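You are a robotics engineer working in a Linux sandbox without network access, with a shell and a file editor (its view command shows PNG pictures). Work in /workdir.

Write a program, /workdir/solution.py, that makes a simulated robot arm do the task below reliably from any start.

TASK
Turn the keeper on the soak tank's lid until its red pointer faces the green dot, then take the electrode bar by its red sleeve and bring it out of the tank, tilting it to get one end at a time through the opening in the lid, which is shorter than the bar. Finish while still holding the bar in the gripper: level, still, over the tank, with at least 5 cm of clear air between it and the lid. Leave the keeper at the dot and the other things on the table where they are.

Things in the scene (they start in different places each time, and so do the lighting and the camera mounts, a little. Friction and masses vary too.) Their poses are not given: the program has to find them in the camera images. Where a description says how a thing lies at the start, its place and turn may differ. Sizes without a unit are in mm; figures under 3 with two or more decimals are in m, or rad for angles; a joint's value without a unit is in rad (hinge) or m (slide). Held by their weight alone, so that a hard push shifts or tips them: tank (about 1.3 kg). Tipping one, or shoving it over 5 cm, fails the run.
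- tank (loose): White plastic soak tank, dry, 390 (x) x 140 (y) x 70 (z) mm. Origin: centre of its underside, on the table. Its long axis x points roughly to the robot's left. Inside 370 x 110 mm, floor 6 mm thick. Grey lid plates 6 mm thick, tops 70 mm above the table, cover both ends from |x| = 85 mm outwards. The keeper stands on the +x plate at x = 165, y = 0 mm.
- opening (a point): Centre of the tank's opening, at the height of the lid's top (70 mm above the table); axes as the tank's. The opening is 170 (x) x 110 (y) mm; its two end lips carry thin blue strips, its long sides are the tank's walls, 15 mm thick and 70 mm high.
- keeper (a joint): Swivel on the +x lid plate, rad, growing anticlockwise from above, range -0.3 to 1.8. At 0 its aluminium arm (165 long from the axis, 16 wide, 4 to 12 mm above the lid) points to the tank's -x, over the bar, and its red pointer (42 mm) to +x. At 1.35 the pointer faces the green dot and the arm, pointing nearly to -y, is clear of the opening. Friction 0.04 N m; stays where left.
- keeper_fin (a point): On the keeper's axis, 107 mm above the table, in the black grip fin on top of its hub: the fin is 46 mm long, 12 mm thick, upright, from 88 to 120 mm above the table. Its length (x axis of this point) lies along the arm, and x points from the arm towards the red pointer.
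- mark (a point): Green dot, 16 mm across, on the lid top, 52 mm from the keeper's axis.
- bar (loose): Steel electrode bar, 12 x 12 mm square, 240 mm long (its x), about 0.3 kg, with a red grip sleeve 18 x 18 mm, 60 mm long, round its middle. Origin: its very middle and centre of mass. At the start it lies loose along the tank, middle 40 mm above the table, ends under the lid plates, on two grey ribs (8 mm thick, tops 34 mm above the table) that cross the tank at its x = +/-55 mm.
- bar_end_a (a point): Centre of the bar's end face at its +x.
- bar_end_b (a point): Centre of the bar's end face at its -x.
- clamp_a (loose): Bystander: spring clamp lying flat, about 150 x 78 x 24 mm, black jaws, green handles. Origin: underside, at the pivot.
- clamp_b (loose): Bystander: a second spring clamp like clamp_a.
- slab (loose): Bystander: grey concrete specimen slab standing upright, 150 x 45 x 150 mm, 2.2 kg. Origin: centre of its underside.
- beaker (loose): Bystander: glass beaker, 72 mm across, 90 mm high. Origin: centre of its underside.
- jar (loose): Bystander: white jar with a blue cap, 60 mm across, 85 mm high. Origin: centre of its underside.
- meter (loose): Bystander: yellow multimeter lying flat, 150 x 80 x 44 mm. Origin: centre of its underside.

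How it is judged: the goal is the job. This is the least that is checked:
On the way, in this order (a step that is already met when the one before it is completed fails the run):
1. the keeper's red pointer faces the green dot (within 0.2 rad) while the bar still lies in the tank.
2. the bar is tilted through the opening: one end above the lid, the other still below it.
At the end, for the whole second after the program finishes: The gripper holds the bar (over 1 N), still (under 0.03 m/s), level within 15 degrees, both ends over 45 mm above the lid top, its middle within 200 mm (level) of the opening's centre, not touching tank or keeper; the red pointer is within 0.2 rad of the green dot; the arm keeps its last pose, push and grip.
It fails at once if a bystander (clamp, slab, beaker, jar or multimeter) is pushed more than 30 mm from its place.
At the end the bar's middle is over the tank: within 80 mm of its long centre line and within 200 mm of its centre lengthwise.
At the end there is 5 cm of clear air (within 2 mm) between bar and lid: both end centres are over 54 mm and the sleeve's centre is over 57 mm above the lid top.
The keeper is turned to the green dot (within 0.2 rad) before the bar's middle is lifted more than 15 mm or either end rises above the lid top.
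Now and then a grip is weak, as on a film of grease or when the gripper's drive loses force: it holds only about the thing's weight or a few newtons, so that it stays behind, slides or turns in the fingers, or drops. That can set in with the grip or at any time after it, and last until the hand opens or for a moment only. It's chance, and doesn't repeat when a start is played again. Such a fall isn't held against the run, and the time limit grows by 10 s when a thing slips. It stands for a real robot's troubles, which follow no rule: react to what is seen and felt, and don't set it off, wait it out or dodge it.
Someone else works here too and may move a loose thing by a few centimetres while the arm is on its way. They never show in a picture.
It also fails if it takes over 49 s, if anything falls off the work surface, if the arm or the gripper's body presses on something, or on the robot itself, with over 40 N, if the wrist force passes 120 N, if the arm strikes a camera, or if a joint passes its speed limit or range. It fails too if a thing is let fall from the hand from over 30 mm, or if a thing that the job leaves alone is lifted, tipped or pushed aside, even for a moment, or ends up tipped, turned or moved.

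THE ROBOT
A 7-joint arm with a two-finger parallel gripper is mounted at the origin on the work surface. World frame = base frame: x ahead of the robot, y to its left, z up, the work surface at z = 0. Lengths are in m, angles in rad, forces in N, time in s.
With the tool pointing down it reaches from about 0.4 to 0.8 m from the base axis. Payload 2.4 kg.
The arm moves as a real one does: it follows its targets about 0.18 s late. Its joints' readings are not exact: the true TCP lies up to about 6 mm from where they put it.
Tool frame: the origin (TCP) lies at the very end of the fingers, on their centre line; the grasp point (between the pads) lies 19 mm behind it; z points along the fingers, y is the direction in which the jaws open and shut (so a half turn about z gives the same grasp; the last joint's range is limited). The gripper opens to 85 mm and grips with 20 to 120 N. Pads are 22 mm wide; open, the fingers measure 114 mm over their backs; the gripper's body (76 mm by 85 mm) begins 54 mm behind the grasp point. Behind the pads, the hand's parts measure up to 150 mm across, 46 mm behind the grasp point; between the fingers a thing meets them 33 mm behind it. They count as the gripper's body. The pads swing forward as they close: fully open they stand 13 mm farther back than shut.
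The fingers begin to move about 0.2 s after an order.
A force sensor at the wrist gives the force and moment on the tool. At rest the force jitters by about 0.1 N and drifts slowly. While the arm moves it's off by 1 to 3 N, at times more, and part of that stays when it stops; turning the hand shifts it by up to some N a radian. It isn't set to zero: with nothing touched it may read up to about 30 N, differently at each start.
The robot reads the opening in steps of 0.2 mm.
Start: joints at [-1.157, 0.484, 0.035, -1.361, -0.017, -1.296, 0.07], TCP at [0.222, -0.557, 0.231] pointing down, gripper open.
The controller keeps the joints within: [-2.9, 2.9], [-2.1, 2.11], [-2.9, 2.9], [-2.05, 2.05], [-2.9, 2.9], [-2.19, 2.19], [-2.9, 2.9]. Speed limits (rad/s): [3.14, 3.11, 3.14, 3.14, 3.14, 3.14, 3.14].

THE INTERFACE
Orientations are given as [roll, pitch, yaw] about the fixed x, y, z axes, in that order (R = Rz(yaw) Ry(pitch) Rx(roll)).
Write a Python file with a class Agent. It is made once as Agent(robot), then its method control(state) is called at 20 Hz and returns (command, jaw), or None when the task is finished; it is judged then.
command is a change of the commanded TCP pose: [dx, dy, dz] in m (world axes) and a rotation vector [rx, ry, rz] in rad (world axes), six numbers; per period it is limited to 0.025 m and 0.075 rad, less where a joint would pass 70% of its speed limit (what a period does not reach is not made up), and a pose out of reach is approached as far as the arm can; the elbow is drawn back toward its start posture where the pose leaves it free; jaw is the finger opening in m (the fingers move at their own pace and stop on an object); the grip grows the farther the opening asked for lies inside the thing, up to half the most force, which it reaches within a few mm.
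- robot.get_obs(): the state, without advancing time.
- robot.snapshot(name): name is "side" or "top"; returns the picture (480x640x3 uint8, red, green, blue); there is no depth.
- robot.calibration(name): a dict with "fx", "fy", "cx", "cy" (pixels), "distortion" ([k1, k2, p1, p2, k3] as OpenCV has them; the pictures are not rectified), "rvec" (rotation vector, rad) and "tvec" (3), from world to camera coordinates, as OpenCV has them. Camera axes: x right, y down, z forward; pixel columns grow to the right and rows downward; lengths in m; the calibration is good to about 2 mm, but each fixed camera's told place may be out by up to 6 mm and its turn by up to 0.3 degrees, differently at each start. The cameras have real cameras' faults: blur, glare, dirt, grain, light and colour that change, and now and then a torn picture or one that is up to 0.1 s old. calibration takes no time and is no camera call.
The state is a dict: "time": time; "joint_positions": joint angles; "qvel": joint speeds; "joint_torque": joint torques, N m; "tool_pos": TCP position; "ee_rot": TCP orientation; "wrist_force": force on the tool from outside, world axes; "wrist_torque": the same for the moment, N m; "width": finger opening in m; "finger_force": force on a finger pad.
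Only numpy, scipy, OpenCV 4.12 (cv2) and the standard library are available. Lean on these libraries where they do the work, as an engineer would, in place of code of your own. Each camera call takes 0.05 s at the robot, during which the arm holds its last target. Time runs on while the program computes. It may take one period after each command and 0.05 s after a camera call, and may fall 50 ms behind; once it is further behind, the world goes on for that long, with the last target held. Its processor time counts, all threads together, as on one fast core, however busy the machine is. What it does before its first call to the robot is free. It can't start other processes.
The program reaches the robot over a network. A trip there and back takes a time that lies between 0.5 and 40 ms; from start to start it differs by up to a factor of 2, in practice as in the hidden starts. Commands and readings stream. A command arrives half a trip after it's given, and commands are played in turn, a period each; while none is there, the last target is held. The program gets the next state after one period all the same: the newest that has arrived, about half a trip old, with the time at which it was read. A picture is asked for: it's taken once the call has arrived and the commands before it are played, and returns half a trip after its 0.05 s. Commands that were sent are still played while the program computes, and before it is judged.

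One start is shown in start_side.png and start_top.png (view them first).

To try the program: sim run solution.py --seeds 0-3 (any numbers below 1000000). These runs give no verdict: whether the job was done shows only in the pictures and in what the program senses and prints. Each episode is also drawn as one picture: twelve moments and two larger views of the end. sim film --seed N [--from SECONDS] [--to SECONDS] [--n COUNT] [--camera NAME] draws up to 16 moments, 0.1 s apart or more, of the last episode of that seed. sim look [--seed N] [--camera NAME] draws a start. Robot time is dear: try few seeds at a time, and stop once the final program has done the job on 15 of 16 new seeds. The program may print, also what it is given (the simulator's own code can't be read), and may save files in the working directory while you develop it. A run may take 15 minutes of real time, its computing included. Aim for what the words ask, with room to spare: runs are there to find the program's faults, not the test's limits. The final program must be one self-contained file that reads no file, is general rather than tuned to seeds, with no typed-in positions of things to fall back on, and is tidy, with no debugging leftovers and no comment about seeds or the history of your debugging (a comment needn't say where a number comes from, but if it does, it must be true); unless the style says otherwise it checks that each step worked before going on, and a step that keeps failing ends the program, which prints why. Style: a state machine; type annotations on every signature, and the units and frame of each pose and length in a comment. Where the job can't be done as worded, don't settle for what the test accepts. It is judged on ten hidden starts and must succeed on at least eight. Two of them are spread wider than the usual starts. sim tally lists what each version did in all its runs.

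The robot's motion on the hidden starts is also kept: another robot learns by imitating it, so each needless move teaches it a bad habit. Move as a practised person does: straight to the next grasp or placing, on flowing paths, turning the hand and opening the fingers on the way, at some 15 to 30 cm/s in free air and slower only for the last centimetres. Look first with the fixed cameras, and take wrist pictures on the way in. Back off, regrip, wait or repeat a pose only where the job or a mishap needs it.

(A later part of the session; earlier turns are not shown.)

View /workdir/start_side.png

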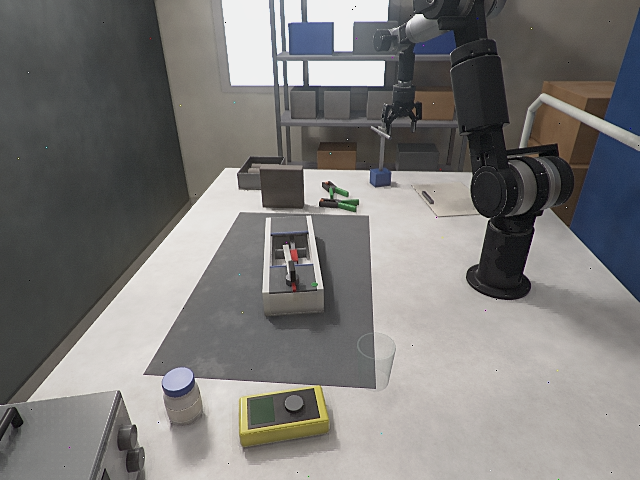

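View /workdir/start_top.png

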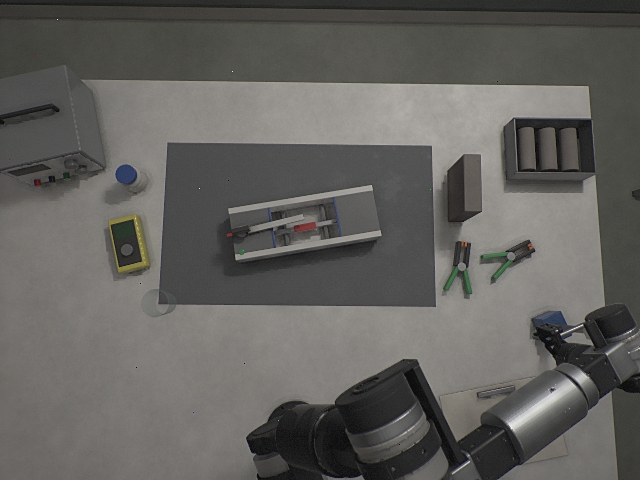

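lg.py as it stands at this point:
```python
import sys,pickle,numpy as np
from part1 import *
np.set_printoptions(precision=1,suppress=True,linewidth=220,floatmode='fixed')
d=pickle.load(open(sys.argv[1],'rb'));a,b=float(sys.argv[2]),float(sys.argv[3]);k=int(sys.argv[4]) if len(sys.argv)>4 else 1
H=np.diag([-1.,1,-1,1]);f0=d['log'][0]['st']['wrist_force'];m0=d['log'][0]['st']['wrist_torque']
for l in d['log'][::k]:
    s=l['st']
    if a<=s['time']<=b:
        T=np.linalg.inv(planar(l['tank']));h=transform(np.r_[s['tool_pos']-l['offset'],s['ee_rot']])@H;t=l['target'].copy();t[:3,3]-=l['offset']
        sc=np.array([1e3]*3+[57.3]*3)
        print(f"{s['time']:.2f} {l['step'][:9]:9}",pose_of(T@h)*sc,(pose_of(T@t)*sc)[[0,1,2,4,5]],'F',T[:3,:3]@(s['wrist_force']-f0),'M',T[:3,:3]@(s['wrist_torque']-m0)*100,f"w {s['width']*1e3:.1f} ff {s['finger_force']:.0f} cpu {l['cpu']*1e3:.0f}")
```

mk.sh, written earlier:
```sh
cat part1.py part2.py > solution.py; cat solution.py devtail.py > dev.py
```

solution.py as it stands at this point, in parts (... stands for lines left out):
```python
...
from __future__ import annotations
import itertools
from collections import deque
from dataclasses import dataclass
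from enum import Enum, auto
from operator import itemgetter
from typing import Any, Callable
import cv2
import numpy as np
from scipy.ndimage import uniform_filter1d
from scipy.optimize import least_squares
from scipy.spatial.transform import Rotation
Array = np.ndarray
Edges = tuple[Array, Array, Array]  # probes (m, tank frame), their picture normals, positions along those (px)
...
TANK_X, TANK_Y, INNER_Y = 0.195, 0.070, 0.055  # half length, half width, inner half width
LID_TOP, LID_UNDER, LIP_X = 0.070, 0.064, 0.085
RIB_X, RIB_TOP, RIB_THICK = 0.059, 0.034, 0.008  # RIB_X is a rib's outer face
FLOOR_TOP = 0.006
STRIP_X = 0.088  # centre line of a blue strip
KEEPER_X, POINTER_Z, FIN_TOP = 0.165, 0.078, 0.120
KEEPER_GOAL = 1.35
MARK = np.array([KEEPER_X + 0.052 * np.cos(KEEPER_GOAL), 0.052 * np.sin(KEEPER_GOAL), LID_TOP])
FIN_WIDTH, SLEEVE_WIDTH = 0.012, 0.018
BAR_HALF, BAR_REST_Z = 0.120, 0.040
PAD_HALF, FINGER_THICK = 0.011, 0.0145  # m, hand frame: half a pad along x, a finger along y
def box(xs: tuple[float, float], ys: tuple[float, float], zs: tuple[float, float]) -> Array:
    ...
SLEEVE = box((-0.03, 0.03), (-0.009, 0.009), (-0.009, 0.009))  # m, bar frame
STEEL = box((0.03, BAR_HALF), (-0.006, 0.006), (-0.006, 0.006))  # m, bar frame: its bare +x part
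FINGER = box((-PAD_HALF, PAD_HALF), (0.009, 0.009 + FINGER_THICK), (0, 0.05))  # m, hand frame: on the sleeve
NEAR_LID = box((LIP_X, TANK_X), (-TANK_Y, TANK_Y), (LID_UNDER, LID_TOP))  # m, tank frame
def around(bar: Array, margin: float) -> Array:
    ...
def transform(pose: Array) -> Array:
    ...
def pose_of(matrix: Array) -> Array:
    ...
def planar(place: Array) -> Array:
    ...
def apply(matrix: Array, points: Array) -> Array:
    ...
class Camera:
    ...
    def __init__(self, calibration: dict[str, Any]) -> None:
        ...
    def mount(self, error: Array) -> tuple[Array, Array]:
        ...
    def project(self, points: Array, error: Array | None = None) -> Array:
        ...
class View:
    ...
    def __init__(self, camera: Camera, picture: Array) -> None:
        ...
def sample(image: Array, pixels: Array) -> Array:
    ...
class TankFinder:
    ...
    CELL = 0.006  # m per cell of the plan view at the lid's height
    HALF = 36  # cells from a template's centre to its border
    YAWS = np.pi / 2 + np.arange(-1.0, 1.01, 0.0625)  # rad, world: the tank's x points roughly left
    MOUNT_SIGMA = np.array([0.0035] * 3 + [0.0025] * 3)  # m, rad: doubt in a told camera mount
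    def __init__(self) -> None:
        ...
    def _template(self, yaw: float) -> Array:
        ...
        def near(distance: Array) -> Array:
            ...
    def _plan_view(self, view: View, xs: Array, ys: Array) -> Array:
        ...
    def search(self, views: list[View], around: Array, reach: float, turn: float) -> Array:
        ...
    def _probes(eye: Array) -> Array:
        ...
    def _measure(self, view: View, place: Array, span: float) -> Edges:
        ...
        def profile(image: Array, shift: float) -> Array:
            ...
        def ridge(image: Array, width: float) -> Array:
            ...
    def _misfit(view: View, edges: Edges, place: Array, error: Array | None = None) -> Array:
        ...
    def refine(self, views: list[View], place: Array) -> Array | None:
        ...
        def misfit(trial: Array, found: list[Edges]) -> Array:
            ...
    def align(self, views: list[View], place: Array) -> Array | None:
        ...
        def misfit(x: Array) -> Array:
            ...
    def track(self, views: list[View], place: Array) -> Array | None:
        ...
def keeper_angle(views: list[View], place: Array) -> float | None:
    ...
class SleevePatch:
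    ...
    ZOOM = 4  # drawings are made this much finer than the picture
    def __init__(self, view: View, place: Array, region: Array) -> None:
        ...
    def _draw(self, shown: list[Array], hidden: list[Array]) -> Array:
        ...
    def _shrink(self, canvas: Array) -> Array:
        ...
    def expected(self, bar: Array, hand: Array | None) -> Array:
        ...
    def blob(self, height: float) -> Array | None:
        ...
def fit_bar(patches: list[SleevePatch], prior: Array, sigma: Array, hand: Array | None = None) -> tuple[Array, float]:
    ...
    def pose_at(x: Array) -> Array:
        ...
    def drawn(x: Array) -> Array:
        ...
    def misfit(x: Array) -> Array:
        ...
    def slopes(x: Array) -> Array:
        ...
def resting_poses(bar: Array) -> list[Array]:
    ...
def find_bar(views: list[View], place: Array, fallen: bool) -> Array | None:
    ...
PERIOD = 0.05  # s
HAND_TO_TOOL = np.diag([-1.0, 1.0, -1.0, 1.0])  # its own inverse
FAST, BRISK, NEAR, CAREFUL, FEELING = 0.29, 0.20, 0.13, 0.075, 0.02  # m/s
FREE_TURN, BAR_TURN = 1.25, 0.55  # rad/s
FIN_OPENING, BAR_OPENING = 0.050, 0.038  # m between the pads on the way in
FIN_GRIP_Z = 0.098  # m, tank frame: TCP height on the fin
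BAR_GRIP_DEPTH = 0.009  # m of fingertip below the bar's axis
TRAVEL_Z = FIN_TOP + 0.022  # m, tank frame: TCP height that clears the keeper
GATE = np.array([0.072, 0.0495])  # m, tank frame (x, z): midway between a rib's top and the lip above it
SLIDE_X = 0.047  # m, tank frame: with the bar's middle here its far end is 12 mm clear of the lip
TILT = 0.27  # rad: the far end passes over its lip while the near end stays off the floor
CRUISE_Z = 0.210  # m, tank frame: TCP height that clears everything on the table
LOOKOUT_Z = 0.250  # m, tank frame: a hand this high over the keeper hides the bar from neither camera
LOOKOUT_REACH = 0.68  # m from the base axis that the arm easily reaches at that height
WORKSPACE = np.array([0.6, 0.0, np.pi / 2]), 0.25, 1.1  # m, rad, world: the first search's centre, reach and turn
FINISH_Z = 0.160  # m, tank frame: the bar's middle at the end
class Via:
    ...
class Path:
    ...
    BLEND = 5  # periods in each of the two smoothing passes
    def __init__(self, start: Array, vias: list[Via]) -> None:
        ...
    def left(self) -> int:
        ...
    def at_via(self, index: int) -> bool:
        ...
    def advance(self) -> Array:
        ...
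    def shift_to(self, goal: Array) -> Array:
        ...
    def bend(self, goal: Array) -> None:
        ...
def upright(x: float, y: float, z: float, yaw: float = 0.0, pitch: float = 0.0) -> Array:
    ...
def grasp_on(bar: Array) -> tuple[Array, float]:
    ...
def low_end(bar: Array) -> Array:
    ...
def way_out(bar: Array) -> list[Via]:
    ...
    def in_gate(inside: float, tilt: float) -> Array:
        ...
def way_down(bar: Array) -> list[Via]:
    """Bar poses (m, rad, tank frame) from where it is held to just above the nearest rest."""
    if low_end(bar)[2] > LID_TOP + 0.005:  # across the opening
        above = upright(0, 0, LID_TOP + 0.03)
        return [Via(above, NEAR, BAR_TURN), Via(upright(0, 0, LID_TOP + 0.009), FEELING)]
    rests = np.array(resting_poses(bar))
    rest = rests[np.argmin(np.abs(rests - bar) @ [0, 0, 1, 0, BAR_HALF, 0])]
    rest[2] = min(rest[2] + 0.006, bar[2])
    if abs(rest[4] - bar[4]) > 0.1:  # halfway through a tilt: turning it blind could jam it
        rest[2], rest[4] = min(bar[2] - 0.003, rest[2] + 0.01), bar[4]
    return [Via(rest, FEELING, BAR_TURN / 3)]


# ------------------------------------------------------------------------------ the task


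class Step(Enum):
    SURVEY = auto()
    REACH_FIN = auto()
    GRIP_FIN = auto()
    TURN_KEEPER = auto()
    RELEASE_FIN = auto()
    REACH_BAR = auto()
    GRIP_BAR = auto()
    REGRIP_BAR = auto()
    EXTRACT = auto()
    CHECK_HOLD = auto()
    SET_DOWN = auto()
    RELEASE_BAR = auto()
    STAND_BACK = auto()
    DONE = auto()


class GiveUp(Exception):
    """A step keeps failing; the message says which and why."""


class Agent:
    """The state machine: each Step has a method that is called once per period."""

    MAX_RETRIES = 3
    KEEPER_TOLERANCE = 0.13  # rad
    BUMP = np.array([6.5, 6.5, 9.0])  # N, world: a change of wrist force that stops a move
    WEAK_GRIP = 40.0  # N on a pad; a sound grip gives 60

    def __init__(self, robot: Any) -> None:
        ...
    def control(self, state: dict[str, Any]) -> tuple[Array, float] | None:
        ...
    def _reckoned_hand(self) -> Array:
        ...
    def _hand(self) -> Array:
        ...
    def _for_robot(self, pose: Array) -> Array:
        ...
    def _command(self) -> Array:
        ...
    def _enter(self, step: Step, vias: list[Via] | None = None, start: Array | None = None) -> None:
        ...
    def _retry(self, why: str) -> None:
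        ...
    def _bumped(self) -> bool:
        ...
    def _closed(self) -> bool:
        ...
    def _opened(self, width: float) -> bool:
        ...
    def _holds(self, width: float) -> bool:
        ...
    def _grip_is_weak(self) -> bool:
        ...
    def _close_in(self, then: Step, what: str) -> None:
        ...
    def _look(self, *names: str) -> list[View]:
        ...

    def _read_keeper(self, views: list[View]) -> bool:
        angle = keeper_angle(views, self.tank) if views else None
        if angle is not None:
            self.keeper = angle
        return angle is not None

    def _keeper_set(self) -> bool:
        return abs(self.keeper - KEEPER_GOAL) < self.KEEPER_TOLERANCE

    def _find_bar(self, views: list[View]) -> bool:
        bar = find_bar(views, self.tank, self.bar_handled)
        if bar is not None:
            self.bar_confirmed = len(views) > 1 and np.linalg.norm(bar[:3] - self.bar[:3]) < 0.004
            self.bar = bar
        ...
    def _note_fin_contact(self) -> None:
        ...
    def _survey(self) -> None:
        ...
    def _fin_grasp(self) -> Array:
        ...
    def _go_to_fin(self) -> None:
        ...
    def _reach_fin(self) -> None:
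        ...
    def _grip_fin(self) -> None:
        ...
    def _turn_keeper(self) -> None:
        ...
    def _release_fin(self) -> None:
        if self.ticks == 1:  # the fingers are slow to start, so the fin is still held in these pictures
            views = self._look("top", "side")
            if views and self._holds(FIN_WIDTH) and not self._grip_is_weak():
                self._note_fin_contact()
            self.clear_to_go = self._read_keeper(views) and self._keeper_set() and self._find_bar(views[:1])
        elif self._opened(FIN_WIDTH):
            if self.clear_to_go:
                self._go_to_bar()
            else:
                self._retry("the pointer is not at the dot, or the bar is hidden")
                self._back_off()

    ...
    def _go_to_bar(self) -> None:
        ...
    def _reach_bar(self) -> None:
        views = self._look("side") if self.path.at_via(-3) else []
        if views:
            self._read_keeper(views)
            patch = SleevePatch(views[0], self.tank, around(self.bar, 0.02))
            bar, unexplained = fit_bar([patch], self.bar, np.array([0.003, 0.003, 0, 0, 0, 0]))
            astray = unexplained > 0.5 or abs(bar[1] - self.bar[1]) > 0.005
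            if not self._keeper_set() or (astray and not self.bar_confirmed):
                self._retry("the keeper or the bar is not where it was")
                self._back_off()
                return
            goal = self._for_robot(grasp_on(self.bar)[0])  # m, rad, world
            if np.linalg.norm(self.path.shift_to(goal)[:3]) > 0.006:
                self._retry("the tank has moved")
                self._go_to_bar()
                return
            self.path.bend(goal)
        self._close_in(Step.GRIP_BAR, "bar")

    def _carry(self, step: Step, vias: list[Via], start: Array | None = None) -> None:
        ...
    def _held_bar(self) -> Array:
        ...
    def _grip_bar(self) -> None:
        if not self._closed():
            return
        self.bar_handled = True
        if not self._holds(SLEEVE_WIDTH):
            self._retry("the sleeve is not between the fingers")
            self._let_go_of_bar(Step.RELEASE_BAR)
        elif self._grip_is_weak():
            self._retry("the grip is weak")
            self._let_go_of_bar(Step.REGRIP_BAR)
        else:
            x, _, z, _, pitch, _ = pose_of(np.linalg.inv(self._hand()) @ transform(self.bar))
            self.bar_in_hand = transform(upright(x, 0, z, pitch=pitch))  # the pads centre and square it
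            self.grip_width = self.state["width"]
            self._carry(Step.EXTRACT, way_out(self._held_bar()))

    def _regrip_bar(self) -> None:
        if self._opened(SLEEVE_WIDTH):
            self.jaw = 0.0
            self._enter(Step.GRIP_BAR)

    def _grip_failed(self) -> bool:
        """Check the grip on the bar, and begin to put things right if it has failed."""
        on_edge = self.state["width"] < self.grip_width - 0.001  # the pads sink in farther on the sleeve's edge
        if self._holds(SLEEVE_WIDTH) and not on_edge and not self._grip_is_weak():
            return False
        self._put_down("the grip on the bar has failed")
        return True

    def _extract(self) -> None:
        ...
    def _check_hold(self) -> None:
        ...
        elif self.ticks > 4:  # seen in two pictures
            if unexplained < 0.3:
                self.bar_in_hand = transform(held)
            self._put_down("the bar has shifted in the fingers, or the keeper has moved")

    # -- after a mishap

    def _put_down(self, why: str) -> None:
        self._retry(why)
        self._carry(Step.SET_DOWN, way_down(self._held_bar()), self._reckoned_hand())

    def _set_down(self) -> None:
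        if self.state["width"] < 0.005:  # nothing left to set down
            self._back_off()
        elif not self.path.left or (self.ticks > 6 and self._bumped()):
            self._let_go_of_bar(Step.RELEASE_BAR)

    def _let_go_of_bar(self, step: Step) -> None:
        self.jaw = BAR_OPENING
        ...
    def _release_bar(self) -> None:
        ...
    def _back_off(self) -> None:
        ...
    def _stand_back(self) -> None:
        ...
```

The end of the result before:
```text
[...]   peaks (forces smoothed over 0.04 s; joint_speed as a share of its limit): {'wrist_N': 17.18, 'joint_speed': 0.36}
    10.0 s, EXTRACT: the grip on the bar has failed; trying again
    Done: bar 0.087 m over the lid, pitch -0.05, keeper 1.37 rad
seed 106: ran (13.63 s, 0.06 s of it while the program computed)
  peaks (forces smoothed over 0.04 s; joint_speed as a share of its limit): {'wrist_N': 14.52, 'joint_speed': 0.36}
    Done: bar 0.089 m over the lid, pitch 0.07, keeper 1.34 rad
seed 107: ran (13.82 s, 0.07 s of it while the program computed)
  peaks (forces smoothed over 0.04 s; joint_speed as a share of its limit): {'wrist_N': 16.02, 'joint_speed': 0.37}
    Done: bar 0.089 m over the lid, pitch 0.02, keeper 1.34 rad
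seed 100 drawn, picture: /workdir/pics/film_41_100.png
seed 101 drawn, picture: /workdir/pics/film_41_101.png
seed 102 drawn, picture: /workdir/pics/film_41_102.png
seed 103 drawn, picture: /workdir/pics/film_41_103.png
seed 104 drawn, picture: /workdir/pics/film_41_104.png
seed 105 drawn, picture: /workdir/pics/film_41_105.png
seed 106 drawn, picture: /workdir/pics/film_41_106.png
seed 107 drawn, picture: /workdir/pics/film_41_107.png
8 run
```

```bash
cd /workdir; sim film --seed 103 --from 9.3 --to 11.5 --n 6 --camera side; sim run dev.py --seeds 100 | grep -e trying -e runs/ -e Done;  sim run dev.py --seeds 105 | grep -e trying -e runs/ -e Done; for f in $(ls -t runs/* | head -2); do python3 lg.py $f 9.2 10.6 2| cut -c1-60,100-; done
```

View /workdir/pics/film_41_103.png

```text
picture: /workdir/pics/part_0_103.png
    Done: bar 0.089 m over the lid, pitch -0.00, keeper 1.39 rad
    /workdir/runs/18150_10753.pkl
    Done: bar 0.088 m over the lid, pitch -0.04, keeper 1.38 rad
    /workdir/runs/18171_11774.pkl
9.28 REACH_BAR [-1.5 -6.0 34.4  0.0  0.0 -0.0] [-1.5 -6.1 31.2  -3.5 -10.0] w 37.9 ff 0 cpu 0
9.38 GRIP_BAR  [-1.3 -6.0 32.8  0.0 -0.0 -0.0] [-1.5 -6.1 31.6  -4.1 -11.4] w 34.4 ff 0 cpu 0
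9.47 GRIP_BAR  [-1.3 -6.0 32.3  0.0  0.0 -0.0] [-1.5 -6.1 31.3   0.7 -14.4] w 19.8 ff 1 cpu 0
9.57 GRIP_BAR  [-1.3 -6.3 32.3 -0.0  0.0  0.0] [-1.5 -6.1 31.7  -7.8 -20.6] w 16.5 ff 62 cpu 2
9.68 EXTRACT   [-1.3 -6.3 32.3 -0.0  0.0  0.0] [-1.5 -6.1 32.5   4.7 -18.1] w 16.5 ff 62 cpu 0
9.78 EXTRACT   [-1.3 -6.4 32.4 -0.0  0.0  0.0] [-0.8 -6.1 35.9   4.0 -16.7] w 16.5 ff 61 cpu 0
9.88 EXTRACT   [-1.3 -6.3 32.5 -0.0  0.0 -0.0] [ 1.9 -5.8 39.9  -2.7 -10.4] w 16.5 ff 59 cpu 0
9.97 EXTRACT   [-1.3 -5.2 34.0  0.1  0.1 -0.0] [ 7.8 -5.1 42.4  -3.6 -10.3] w 16.5 ff 59 cpu 0
10.07 EXTRACT   [-0.3 -4.5 37.2  0.2  0.2 -0.2] [15.9 -4.0 42.9   0.7 -12.6] w 16.5 ff 59 cpu 0
10.18 EXTRACT   [ 4.9 -5.0 40.7  0.1  0.1 -0.2] [24.8 -2.9 40.6  -1.8 -12.4] w 16.5 ff 59 cpu 0
10.28 EXTRACT   [12.8 -4.6 42.9 -0.0  0.1 -0.1] [33.5 -1.8 43.3  -3.1 -11.5] w 16.5 ff 59 cpu 0
10.38 EXTRACT   [21.8 -3.7 44.2 -0.1  0.0 -0.0] [40.8 -0.8 41.8  -3.8 -11.0] w 16.5 ff 59 cpu 0
10.47 EXTRACT   [30.3 -2.4 44.2 -0.1  0.1 -0.0] [45.2 -0.2 43.4  -5.0 -11.4] w 16.5 ff 59 cpu 1
10.57 EXTRACT   [38.0 -1.0 44.0  0.0  0.7  0.0] [46.6 -0.0 42.8  -4.8 -11.9] w 16.5 ff 59 cpu 0
9.22 REACH_BAR [ 7.9  1.9 38.2  0.0  0.1  2.7] [ 8.1  1.9 31.0   3.0 -10.7] w 37.9 ff 0 cpu 0
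9.32 REACH_BAR [ 8.0  2.0 34.4  0.0  0.0  2.7] [ 8.1  1.9 31.4   2.1 -11.5] w 37.9 ff 0 cpu 0
9.42 GRIP_BAR  [ 8.3  2.0 32.8  0.0  0.0  2.7] [ 8.1  1.9 31  2.7 -10.2] w 34.4 ff 0 cpu 0
9.52 GRIP_BAR  [ 8.3  2.1 32.2  0.0  0.0  2.7] [ 8.1  1.9 310  7.8 -9.5] w 19.8 ff 0 cpu 0
9.62 GRIP_BAR  [ 8.3  1.7 32.4 -0.0  0.0  2.7] [ 8.1  1.9 31.8  -1.3 -14.6] w 16.5 ff 62 cpu 4
9.72 EXTRACT   [ 8.3  1.7 32.3 -0.0  0.0  2.7] [ 8.1  1.9 32.0  10.0 -14.5] w 16.5 ff 62 cpu 0
9.82 EXTRACT   [ 8.3  1.6 32.4 -0.0  0.0  2.7] [ 8.8  1.8 35.4  12.2 -14.1] w 16.5 ff 61 cpu 0
9.92 EXTRACT   [ 8.4  1.6 32.5 -0.0  0.0  2.7] [11.6  1.6 390  3.4 -8.8] w 16.5 ff 60 cpu 0
10.02 EXTRACT   [ 8.2  2.9 33.8  0.2  0.1  2.6] [17.5  1.3 40.7   1.1 -10.4] w 16.5 ff 60 cpu 0
10.12 EXTRACT   [ 9.2  3.0 37.1  0.2  0.2  2.3] [25.6  1.0 42.5   7.4 -10.0] w 16.5 ff 60 cpu 1
10.22 EXTRACT   [14.6  1.5 40.8  0.1  0.1  2.0] [34.3  0.6 4.4  5.0 -9.5] w 16.5 ff 60 cpu 0
10.32 EXTRACT   [22.7  0.5 43.6 -0.1  0.0  1.6] [41.4  0.3 4.6  3.0 -9.9] w 16.5 ff 60 cpu 0
10.42 EXTRACT   [31.1  0.3 44.3 -0.1  0.2  1.1] [45.4  0.1 40.6   4.2 -10.1] w 16.5 ff 60 cpu 0
10.52 EXTRACT   [39.4  0.8 44.0  0.0  0.7  0.7] [46.7  0.0 40.4  -3.0 -11.1] w 16.5 ff 59 cpu 0
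```

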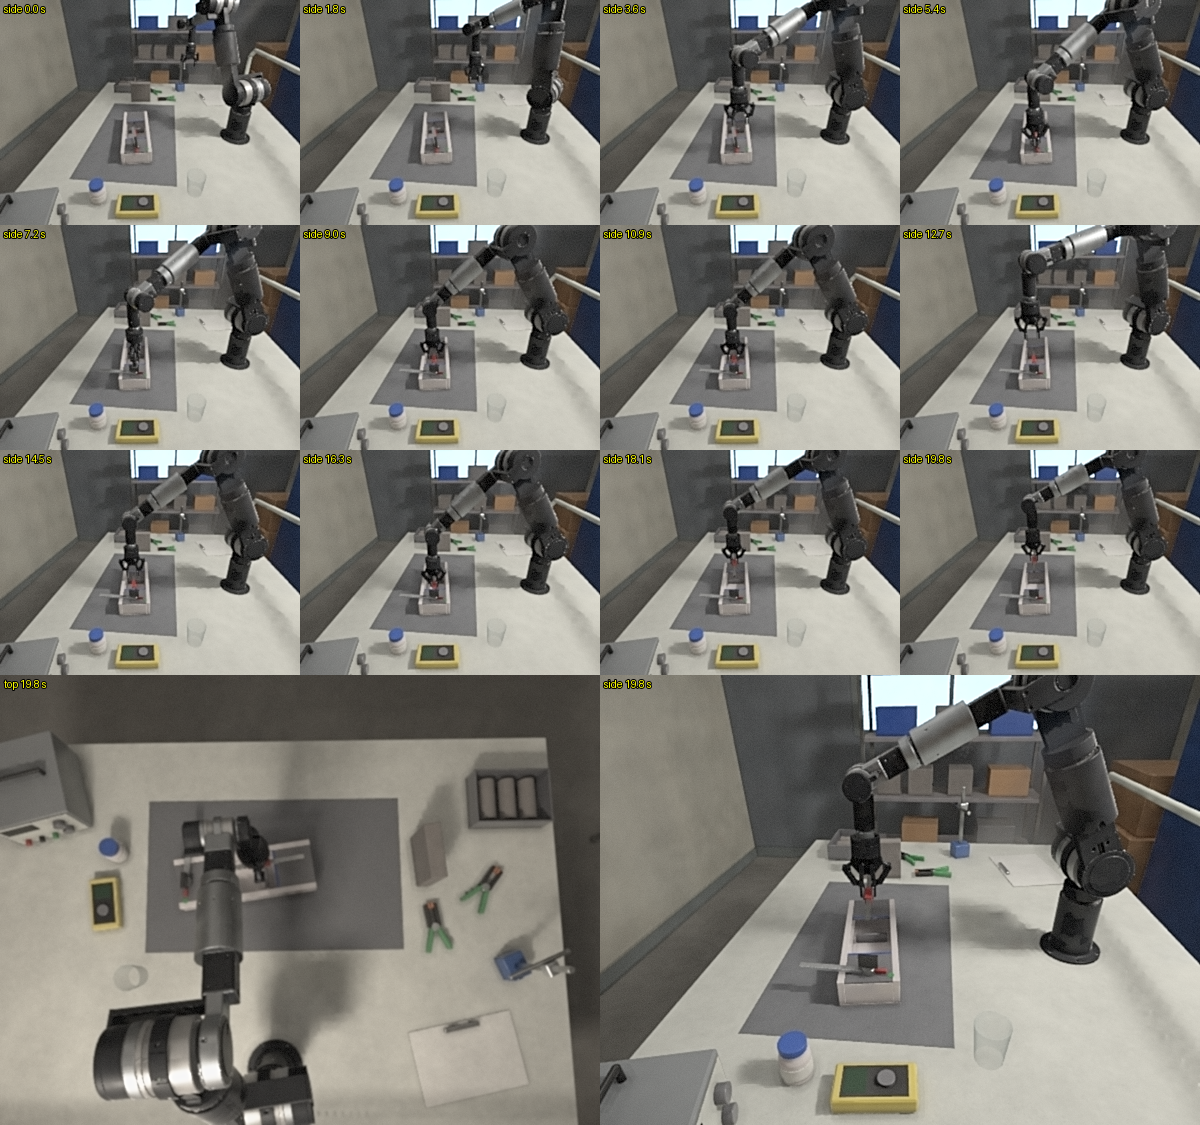

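```bash
cd /workdir; python3 - <<'E'
s=open('part2.py').read()
def rep(a,b):
    global s
    assert a in s,a
    s=s.replace(a,b)
rep("MAX_RETRIES = 3","MAX_RETRIES = 4")
rep("    KEEPER_TOLERANCE = 0.13  # rad\n","    KEEPER_TOLERANCE = {1: 0.17, 2: 0.12}  # rad, by the number of cameras that read it\n")
rep('''    def _keeper_set(self) -> bool:
        return abs(self.keeper - KEEPER_GOAL) < self.KEEPER_TOLERANCE
''','''    def _keeper_set(self, views: list[View]) -> bool:
        """Whether the keeper, as read from these views, points at the dot."""
        return abs(self.keeper - KEEPER_GOAL) < self.KEEPER_TOLERANCE[len(views)]
''')
rep("self._keeper_set()","self._keeper_set(views)")
rep('''            self._let_go_of_bar(Step.RELEASE_BAR)
        elif self._grip_is_weak():
            self._retry("the grip is weak")
            self._let_go_of_bar(Step.REGRIP_BAR)
''','''            self._let_go_of_bar()
        elif self._grip_is_weak():
            self._grip_again()
''')
rep('''    def _regrip_bar(self) -> None:
        if self._opened(SLEEVE_WIDTH):
            self.jaw = 0.0
            self._enter(Step.GRIP_BAR)

''','')
rep('''        self._put_down("the grip on the bar has failed")
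        return True
''','''        if np.linalg.norm(self._held_bar()[:3] - self.bar[:3]) < 0.006:  # it has hardly left its rest
            self._grip_again()
        else:
            self._put_down("the grip on the bar has failed")
        return True
''')
rep('''    def _put_down(self''','''    def _grip_again(self) -> None:
        self._retry("the grip on the bar is weak")
        grasp, self.jaw = grasp_on(self.bar)
        self._enter(Step.REGRIP_BAR, [Via(grasp, CAREFUL)], self._reckoned_hand())

    def _regrip_bar(self) -> None:
        if self._opened(SLEEVE_WIDTH) and not self.path.left:
            self.jaw = 0.0
            self._enter(Step.GRIP_BAR)

    def _put_down(self''')
rep('''            self._let_go_of_bar(Step.RELEASE_BAR)

    def _let_go_of_bar(self, step: Step) -> None:
        self.jaw = BAR_OPENING
        self._enter(step,''','''            self._let_go_of_bar()

    def _let_go_of_bar(self) -> None:
        self.jaw = BAR_OPENING
        self._enter(Step.RELEASE_BAR,''')
open('part2.py','w').write(s)
E
sh mk.sh; awk 'length>120{print FNR": "length}' solution.py
cat dev.py > inj_h.py; cat >> inj_h.py <<'E'
class Agent(Agent):
    def hook(s,st,out):
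        if s.step is Step.EXTRACT and not s.retries: return out[0],.0178
        return out
E
sim run inj_h.py --seeds 103 | cut -c1-150; python3 lg.py $(ls -t runs/* | head -1) 9.3 11.8 2
```

```text
seed 103: ran (15.16 s, 0.06 s of it while the program computed)
  peaks (forces smoothed over 0.04 s; joint_speed as a share of its limit): {'wrist_N': 15.77, 'joint_speed': 0.36}
  printed:
    0.00 REACH_FIN tank [0.5461 0.0772 1.743 ] k 0.11 off [0. 0.] bar [nan nan nan nan nan nan] w 0.0855 ff 0
    4.42 GRIP_FIN tank [0.5463 0.0771 1.7452] k 0.10 off [0. 0.] bar [nan nan nan nan nan nan] w 0.0500 ff 0
    4.82 TURN_KEEPER tank [0.5458 0.0772 1.7506] k 0.10 off [1.  0.3] bar [nan nan nan nan nan nan] w 0.0107 ff 60
    6.35 RELEASE_FIN tank [0.5458 0.0772 1.7506] k 0.10 off [1.  0.3] bar [nan nan nan nan nan nan] w 0.0107 ff 61
    6.65 REACH_BAR tank [0.5486 0.0837 1.7121] k 1.38 off [ 3.8 -9.8] bar [ 0.006 -0.008  0.04   0.     0.     0.026] w 0.0204 ff 0
    9.22 GRIP_BAR tank [0.5484 0.0839 1.7161] k 1.42 off [ 3.8 -9.8] bar [ 0.006 -0.008  0.04   0.     0.     0.026] w 0.0379 ff 0
    9.53 EXTRACT tank [0.5484 0.0839 1.7161] k 1.42 off [ 3.8 -9.8] bar [ 0.006 -0.008  0.04   0.     0.     0.026] w 0.0165 ff 62
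    9.9 s, EXTRACT: the grip on the bar is weak; trying again
    9.88 REGRIP_BAR tank [0.5484 0.0839 1.7161] k 1.42 off [ 3.8 -9.8] bar [ 0.006 -0.008  0.04   0.     0.     0.026] w 0.0178 ff 10
    10.32 GRIP_BAR tank [0.5484 0.0839 1.7161] k 1.42 off [ 3.8 -9.8] bar [ 0.006 -0.008  0.04   0.     0.     0.026] w 0.0379 ff 0
    10.78 EXTRACT tank [0.5484 0.0839 1.7161] k 1.42 off [ 3.8 -9.8] bar [ 0.006 -0.008  0.04   0.     0.     0.026] w 0.0166 ff 62
    13.57 CHECK_HOLD tank [0.5484 0.0839 1.7161] k 1.42 off [ 3.8 -9.8] bar [ 0.006 -0.008  0.04   0.     0.     0.026] w 0.0166 ff 60
    Done: bar 0.087 m over the lid, pitch 0.06, keeper 1.44 rad
    13.78 DONE tank [0.5483 0.0844 1.7162] k 1.44 off [ 3.8 -9.8] bar [ 0.006 -0.008  0.04   0.     0.     0.026] w 0.0166 ff 60
    /workdir/runs/18237_12515.pkl
seed 103 drawn, picture: /workdir/pics/film_44_103.png
1 run
9.38 GRIP_BAR  [ 6.0 -8.1 32.5 -0.0  0.0  1.4] [ 5.9 -8.0 31.0  0.0  1.5] F [ 0.0  0.1 -0.3] M [  7.8 -11.3  -0.5] w 28.5 ff 0 cpu 0
9.47 GRIP_BAR  [ 5.9 -8.3 32.4 -0.0  0.1  1.4] [ 5.9 -8.0 31.0  0.0  1.5] F [ 1.2  0.8 12.5] M [ 19.9 -38.3  -3.0] w 16.5 ff 61 cpu 0
9.57 EXTRACT   [ 5.9 -8.3 32.4 -0.0  0.1  1.5] [ 5.9 -8.1 31.6  0.0  1.5] F [ 1.3  4.4 15.9] M [ 88.3 -32.2  -6.3] w 16.5 ff 62 cpu 0
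9.68 EXTRACT   [ 5.9 -8.3 32.4 -0.0  0.1  1.5] [ 6.1 -8.1 33.9  0.0  1.5] F [ 0.9  4.4 13.5] M [ 91.9 -27.8  -5.1] w 16.5 ff 62 cpu 0
9.78 EXTRACT   [ 5.9 -8.4 32.3 -0.0  0.1  1.5] [ 7.5 -7.9 37.7  0.0  1.4] F [-0.2 -0.6  1.2] M [-7.2 -8.6  0.4] w 17.6 ff 17 cpu 1
9.88 EXTRACT   [ 6.1 -7.9 32.7  0.0  0.1  1.4] [ 6.1 -7.9 32.6  0.1  1.4] F [ 0.1  0.1 -3.1] M [ 5.7 -9.2  0.3] w 17.8 ff 10 cpu 3
9.97 REGRIP_BA [ 6.4 -7.3 35.3  0.1  0.1  1.3] [ 6.1 -7.9 32.3  0.0  1.4] F [-0.1  0.1 -1.6] M [ 9.0 -9.5  0.2] w 17.8 ff 10 cpu 0
10.07 REGRIP_BA [ 6.7 -7.6 35.7  0.0  0.1  1.4] [ 6.0 -8.0 31.7  0.0  1.5] F [ 0.1 -0.4 -2.5] M [  7.8 -10.1  -0.2] w 17.8 ff 10 cpu 0
10.18 REGRIP_BA [ 6.6 -8.3 34.9 -0.1  0.1  1.5] [ 6.0 -8.0 31.2  0.0  1.5] F [-0.1 -0.4  0.4] M [ 6.1 -8.8 -1.3] w 27.4 ff 0 cpu 0
10.28 REGRIP_BA [ 6.3 -8.3 33.8 -0.1  0.1  1.5] [ 5.9 -8.0 31.0  0.0  1.5] F [-0.5  0.2  0.1] M [ 7.8 -8.9 -0.5] w 37.9 ff 0 cpu 0
10.38 GRIP_BAR  [ 6.1 -8.1 32.7 -0.0  0.1  1.5] [ 5.9 -8.0 31.0  0.0  1.5] F [ 0.4 -0.1 -0.0] M [ 7.0 -9.2 -0.7] w 37.9 ff 0 cpu 0
10.47 GRIP_BAR  [ 6.0 -8.1 32.1 -0.0  0.1  1.5] [ 5.9 -8.0 31.0  0.0  1.5] F [-0.1 -0.0 -0.2] M [ 7.5 -8.4 -0.7] w 37.9 ff 0 cpu 0
10.57 GRIP_BAR  [ 5.9 -8.0 31.9 -0.0  0.1  1.5] [ 5.9 -8.0 31.0  0.0  1.5] F [-0.1 -0.0 -0.1] M [ 5.9 -9.4 -0.8] w 35.5 ff 0 cpu 0
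10.68 GRIP_BAR  [ 5.9 -8.0 31.7  0.0  0.1  1.5] [ 5.9 -8.0 31.0  0.0  1.5] F [-0.1  0.1 -0.0] M [ 6.2 -9.2 -0.4] w 20.9 ff 0 cpu 0
10.78 GRIP_BAR  [ 5.8 -8.2 31.8 -0.0  0.1  1.5] [ 5.9 -8.0 31.1  0.0  1.5] F [ 1.1  1.5 12.7] M [ 35.8 -29.6  -7.4] w 16.6 ff 62 cpu 5
10.88 EXTRACT   [ 5.8 -8.2 31.8 -0.0  0.1  1.5] [ 5.9 -8.1 32.5  0.0  1.5] F [ 0.9  3.4 13.6] M [ 70.6 -30.5  -7.4] w 16.6 ff 62 cpu 0
10.97 EXTRACT   [ 5.8 -8.2 31.9  0.0  0.1  1.5] [ 6.6 -8.0 35.7  0.0  1.4] F [0.5 2.7 9.1] M [ 54.8 -22.3  -5.8] w 16.6 ff 61 cpu 0
11.07 EXTRACT   [ 5.9 -8.2 32.0  0.0  0.1  1.5] [ 9.4 -7.5 39.4  0.1  1.3] F [-0.2 -0.2 -3.2] M [ 3.2 -8.4 -0.3] w 16.6 ff 60 cpu 1
11.18 EXTRACT   [ 6.2 -7.2 33.5  0.1  0.1  1.4] [15.3 -6.3 41.7  0.1  1.1] F [-0.0 -0.2 -2.7] M [ 8.2 -9.4  1.0] w 16.6 ff 60 cpu 0
11.28 EXTRACT   [ 7.6 -6.8 37.1  0.1  0.1  1.2] [23.4 -4.7 42.3  0.1  0.8] F [-1.0 -0.2 -3.0] M [ 6.6 -5.1 -0.6] w 16.6 ff 60 cpu 0
11.38 EXTRACT   [12.6 -6.9 40.6 -0.0  0.1  1.1] [32.1 -3.0 42.3  0.1  0.5] F [ 0.4  0.3 -2.5] M [ 5.7 -6.3  0.5] w 16.6 ff 60 cpu 0
11.47 EXTRACT   [20.2 -5.7 42.2 -0.0  0.1  0.9] [39.6 -1.5 42.5  0.6  0.3] F [-0.2 -0.2 -3.5] M [ 6.5 -8.5  0.8] w 16.6 ff 60 cpu 0
11.57 EXTRACT   [29.2 -3.7 42.6  0.0  0.1  0.7] [44.4 -0.5 43.1  2.0  0.1] F [ 1.2  0.5 -3.0] M [  6.0 -10.4   0.3] w 16.6 ff 60 cpu 0
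11.68 EXTRACT   [36.8 -1.8 42.9  0.1  0.6  0.5] [46.2 -0.1 44.0  4.4  0.0] F [-0.3  0.3 -3.9] M [  9.3 -12.3   0.7] w 16.6 ff 60 cpu 0
11.78 EXTRACT   [41.9 -1.2 44.1 -0.0  1.7  0.2] [46.3  0.0 45.2  7.4 -0.0] F [-0.6  0.1 -3.1] M [  4.9 -13.0  -0.5] w 16.6 ff 60 cpu 0
```

```bash
cd /workdir; sim run solution.py --seeds 200-207 | grep -v -e printed -e drawn; sim run solution.py --seeds 208-215 | grep -v -e printed -e drawn; sim tally | tail -4; python3 - <<'E'
import cv2,glob,numpy as np
T=[]
for k in range(200,216):
    im=cv2.imread(glob.glob(f'/workdir/pics/film_*_{k}.png')[0]);T.append(cv2.resize(im[790:1030,760:1000],None,fx=2,fy=2,interpolation=cv2.INTER_CUBIC))
cv2.imwrite('/workdir/v.png',np.vstack([np.hstack(T[i:i+4]) for i in range(0,16,4)]))
E
```

View /workdir/v.png

```text
seed 200: ran (14.18 s, 0.05 s of it while the program computed)
  peaks (forces smoothed over 0.04 s; joint_speed as a share of its limit): {'wrist_N': 14.56, 'joint_speed': 0.36}
    Done: bar 0.090 m over the lid, pitch 0.05, keeper 1.37 rad
seed 201: ran (13.48 s, 0.05 s of it while the program computed)
  peaks (forces smoothed over 0.04 s; joint_speed as a share of its limit): {'wrist_N': 17.08, 'joint_speed': 0.37}
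    Done: bar 0.090 m over the lid, pitch -0.00, keeper 1.40 rad
seed 202: ran (13.25 s, 0.06 s of it while the program computed)
  peaks (forces smoothed over 0.04 s; joint_speed as a share of its limit): {'wrist_N': 16.78, 'joint_speed': 0.38}
    Done: bar 0.091 m over the lid, pitch 0.05, keeper 1.37 rad
seed 203: ran (13.71 s, 0.05 s of it while the program computed)
  peaks (forces smoothed over 0.04 s; joint_speed as a share of its limit): {'wrist_N': 14.28, 'joint_speed': 0.36}
    Done: bar 0.091 m over the lid, pitch 0.08, keeper 1.39 rad
seed 204: ran (13.92 s, 0.07 s of it while the program computed)
  peaks (forces smoothed over 0.04 s; joint_speed as a share of its limit): {'wrist_N': 17.98, 'joint_speed': 0.37}
    Done: bar 0.088 m over the lid, pitch 0.02, keeper 1.37 rad
seed 205: ran (14.19 s, 0.07 s of it while the program computed)
  peaks (forces smoothed over 0.04 s; joint_speed as a share of its limit): {'wrist_N': 14.96, 'joint_speed': 0.36}
    Done: bar 0.089 m over the lid, pitch -0.03, keeper 1.39 rad
seed 206: ran (13.2 s)
  peaks (forces smoothed over 0.04 s; joint_speed as a share of its limit): {'wrist_N': 16.18, 'joint_speed': 0.36}
    Done: bar 0.090 m over the lid, pitch 0.03, keeper 1.38 rad
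seed 207: ran (13.44 s, 0.06 s of it while the program computed)
  peaks (forces smoothed over 0.04 s; joint_speed as a share of its limit): {'wrist_N': 14.95, 'joint_speed': 0.36}
    Done: bar 0.092 m over the lid, pitch 0.09, keeper 1.41 rad
8 run
seed 208: ran (13.57 s, 0.07 s of it while the program computed)
  peaks (forces smoothed over 0.04 s; joint_speed as a share of its limit): {'wrist_N': 17.88, 'joint_speed': 0.37}
    Done: bar 0.089 m over the lid, pitch -0.05, keeper 1.40 rad
seed 209: ran (14.31 s, 0.06 s of it while the program computed)
  peaks (forces smoothed over 0.04 s; joint_speed as a share of its limit): {'wrist_N': 13.84, 'joint_speed': 0.36}
    Done: bar 0.090 m over the lid, pitch -0.00, keeper 1.34 rad
seed 210: ran (14.17 s, 0.07 s of it while the program computed)
  peaks (forces smoothed over 0.04 s; joint_speed as a share of its limit): {'wrist_N': 12.45, 'joint_speed': 0.36}
    Done: bar 0.091 m over the lid, pitch 0.01, keeper 1.36 rad
seed 211: ran (13.89 s, 0.07 s of it while the program computed)
  peaks (forces smoothed over 0.04 s; joint_speed as a share of its limit): {'wrist_N': 13.62, 'joint_speed': 0.36}
    Done: bar 0.091 m over the lid, pitch 0.06, keeper 1.36 rad
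seed 212: ran (13.25 s, 0.05 s of it while the program computed)
  peaks (forces smoothed over 0.04 s; joint_speed as a share of its limit): {'wrist_N': 18.29, 'joint_speed': 0.37}
    Done: bar 0.089 m over the lid, pitch 0.07, keeper 1.36 rad
seed 213: ran (13.72 s, 0.07 s of it while the program computed)
  peaks (forces smoothed over 0.04 s; joint_speed as a share of its limit): {'wrist_N': 15.74, 'joint_speed': 0.37}
    Done: bar 0.089 m over the lid, pitch 0.02, keeper 1.36 rad
seed 214: ran (13.77 s, 0.08 s of it while the program computed)
  peaks (forces smoothed over 0.04 s; joint_speed as a share of its limit): {'wrist_N': 16.55, 'joint_speed': 0.36}
    Done: bar 0.091 m over the lid, pitch 0.07, keeper 1.33 rad
seed 215: ran (13.27 s)
  peaks (forces smoothed over 0.04 s; joint_speed as a share of its limit): {'wrist_N': 12.69, 'joint_speed': 0.36}
    Done: bar 0.085 m over the lid, pitch 0.02, keeper 1.39 rad
8 run
version 13, solution.py: 8 runs, on seeds 100-107; peak wrist force 17 N, highest fall 0 mm, largest shift of a thing to be left alone 0 mm
version 14, dev.py: 2 runs, on seeds 100,105; peak wrist force 17 N, highest fall 0 mm, largest shift of a thing to be left alone 0 mm
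version 15, inj_h.py: 1 runs, on seeds 103; peak wrist force 16 N, highest fall 0 mm, largest shift of a thing to be left alone 0 mm
version 16, solution.py as it stands: 16 runs, on seeds 200-215; peak wrist force 18 N, highest fall 0 mm, largest shift of a thing to be left alone 0 mm
```

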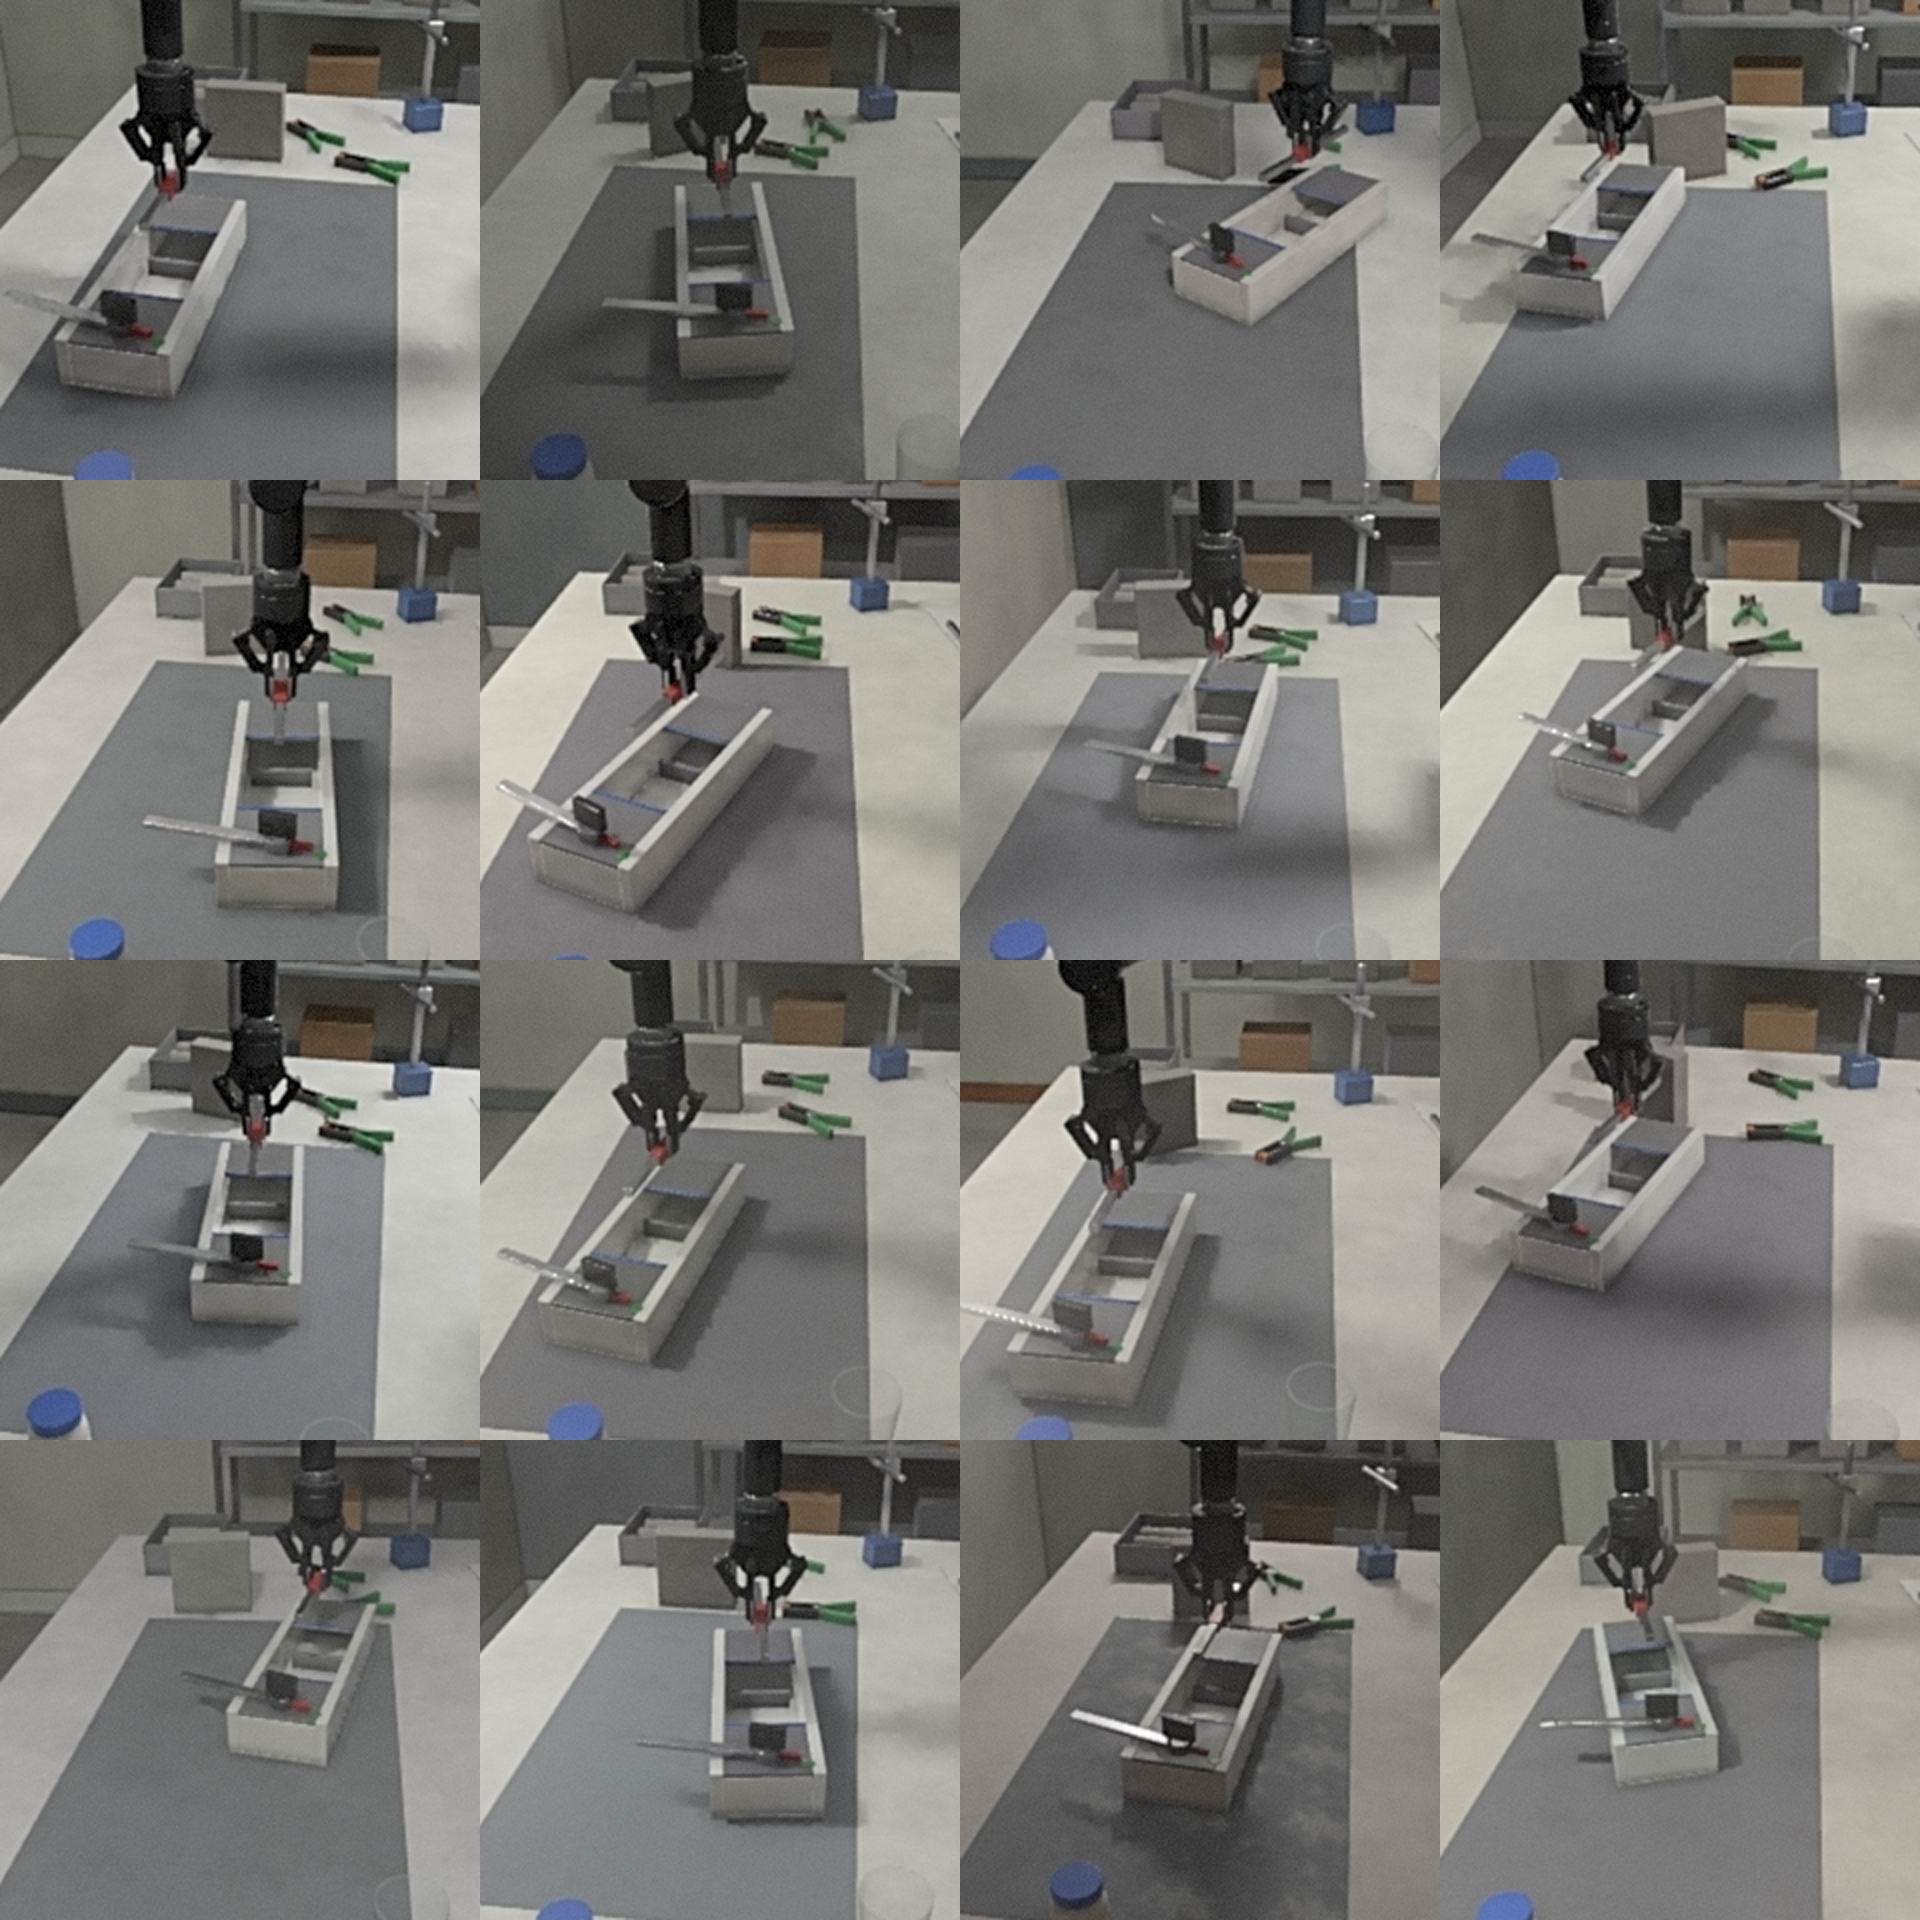

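```bash
cd /workdir; sim tally; mkdir -p dev; mv data runs inj* dev.py devtail.py look_tail.py part?.py p1.bak t?.py v*.p* pv.py fv.py lg.py probe.py mk.sh dev/; ls; grep -n -i -e seed -e 'open(' solution.py
```

```text
versions 1-4: 18 runs
version 5, dev.py: 8 runs, on seeds 4-11; peak wrist force 18 N, highest fall 0 mm, largest shift of a thing to be left alone 0 mm
version 6, inj_a.py: 1 runs, on seeds 0; peak wrist force 17 N, highest fall 2 mm, largest shift of a thing to be left alone 0 mm
version 7, inj_b.py: 1 runs, on seeds 1; peak wrist force 18 N, highest fall 5 mm, largest shift of a thing to be left alone 0 mm
version 8, inj_c.py: 1 runs, on seeds 2; peak wrist force 16 N, highest fall 49 mm, largest shift of a thing to be left alone 0 mm
version 9, inj_d.py: 1 runs, on seeds 3; peak wrist force 15 N, highest fall 4 mm, largest shift of a thing to be left alone 0 mm
version 10, inj_e.py: 1 runs, on seeds 5; peak wrist force 13 N, highest fall 1 mm, largest shift of a thing to be left alone 0 mm
version 11, inj_f.py: 1 runs, on seeds 9; peak wrist force 15 N, highest fall 60 mm, largest shift of a thing to be left alone 0 mm
version 12, inj_g.py: 1 runs, on seeds 10; peak wrist force 18 N, highest fall 2 mm, largest shift of a thing to be left alone 0 mm
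version 13, solution.py: 8 runs, on seeds 100-107; peak wrist force 17 N, highest fall 0 mm, largest shift of a thing to be left alone 0 mm
version 14, dev.py: 2 runs, on seeds 100,105; peak wrist force 17 N, highest fall 0 mm, largest shift of a thing to be left alone 0 mm
version 15, inj_h.py: 1 runs, on seeds 103; peak wrist force 16 N, highest fall 0 mm, largest shift of a thing to be left alone 0 mm
version 16, solution.py as it stands: 16 runs, on seeds 200-215; peak wrist force 18 N, highest fall 0 mm, largest shift of a thing to be left alone 0 mm
dev
pics
solution.py
start_side.png
start_top.png
```

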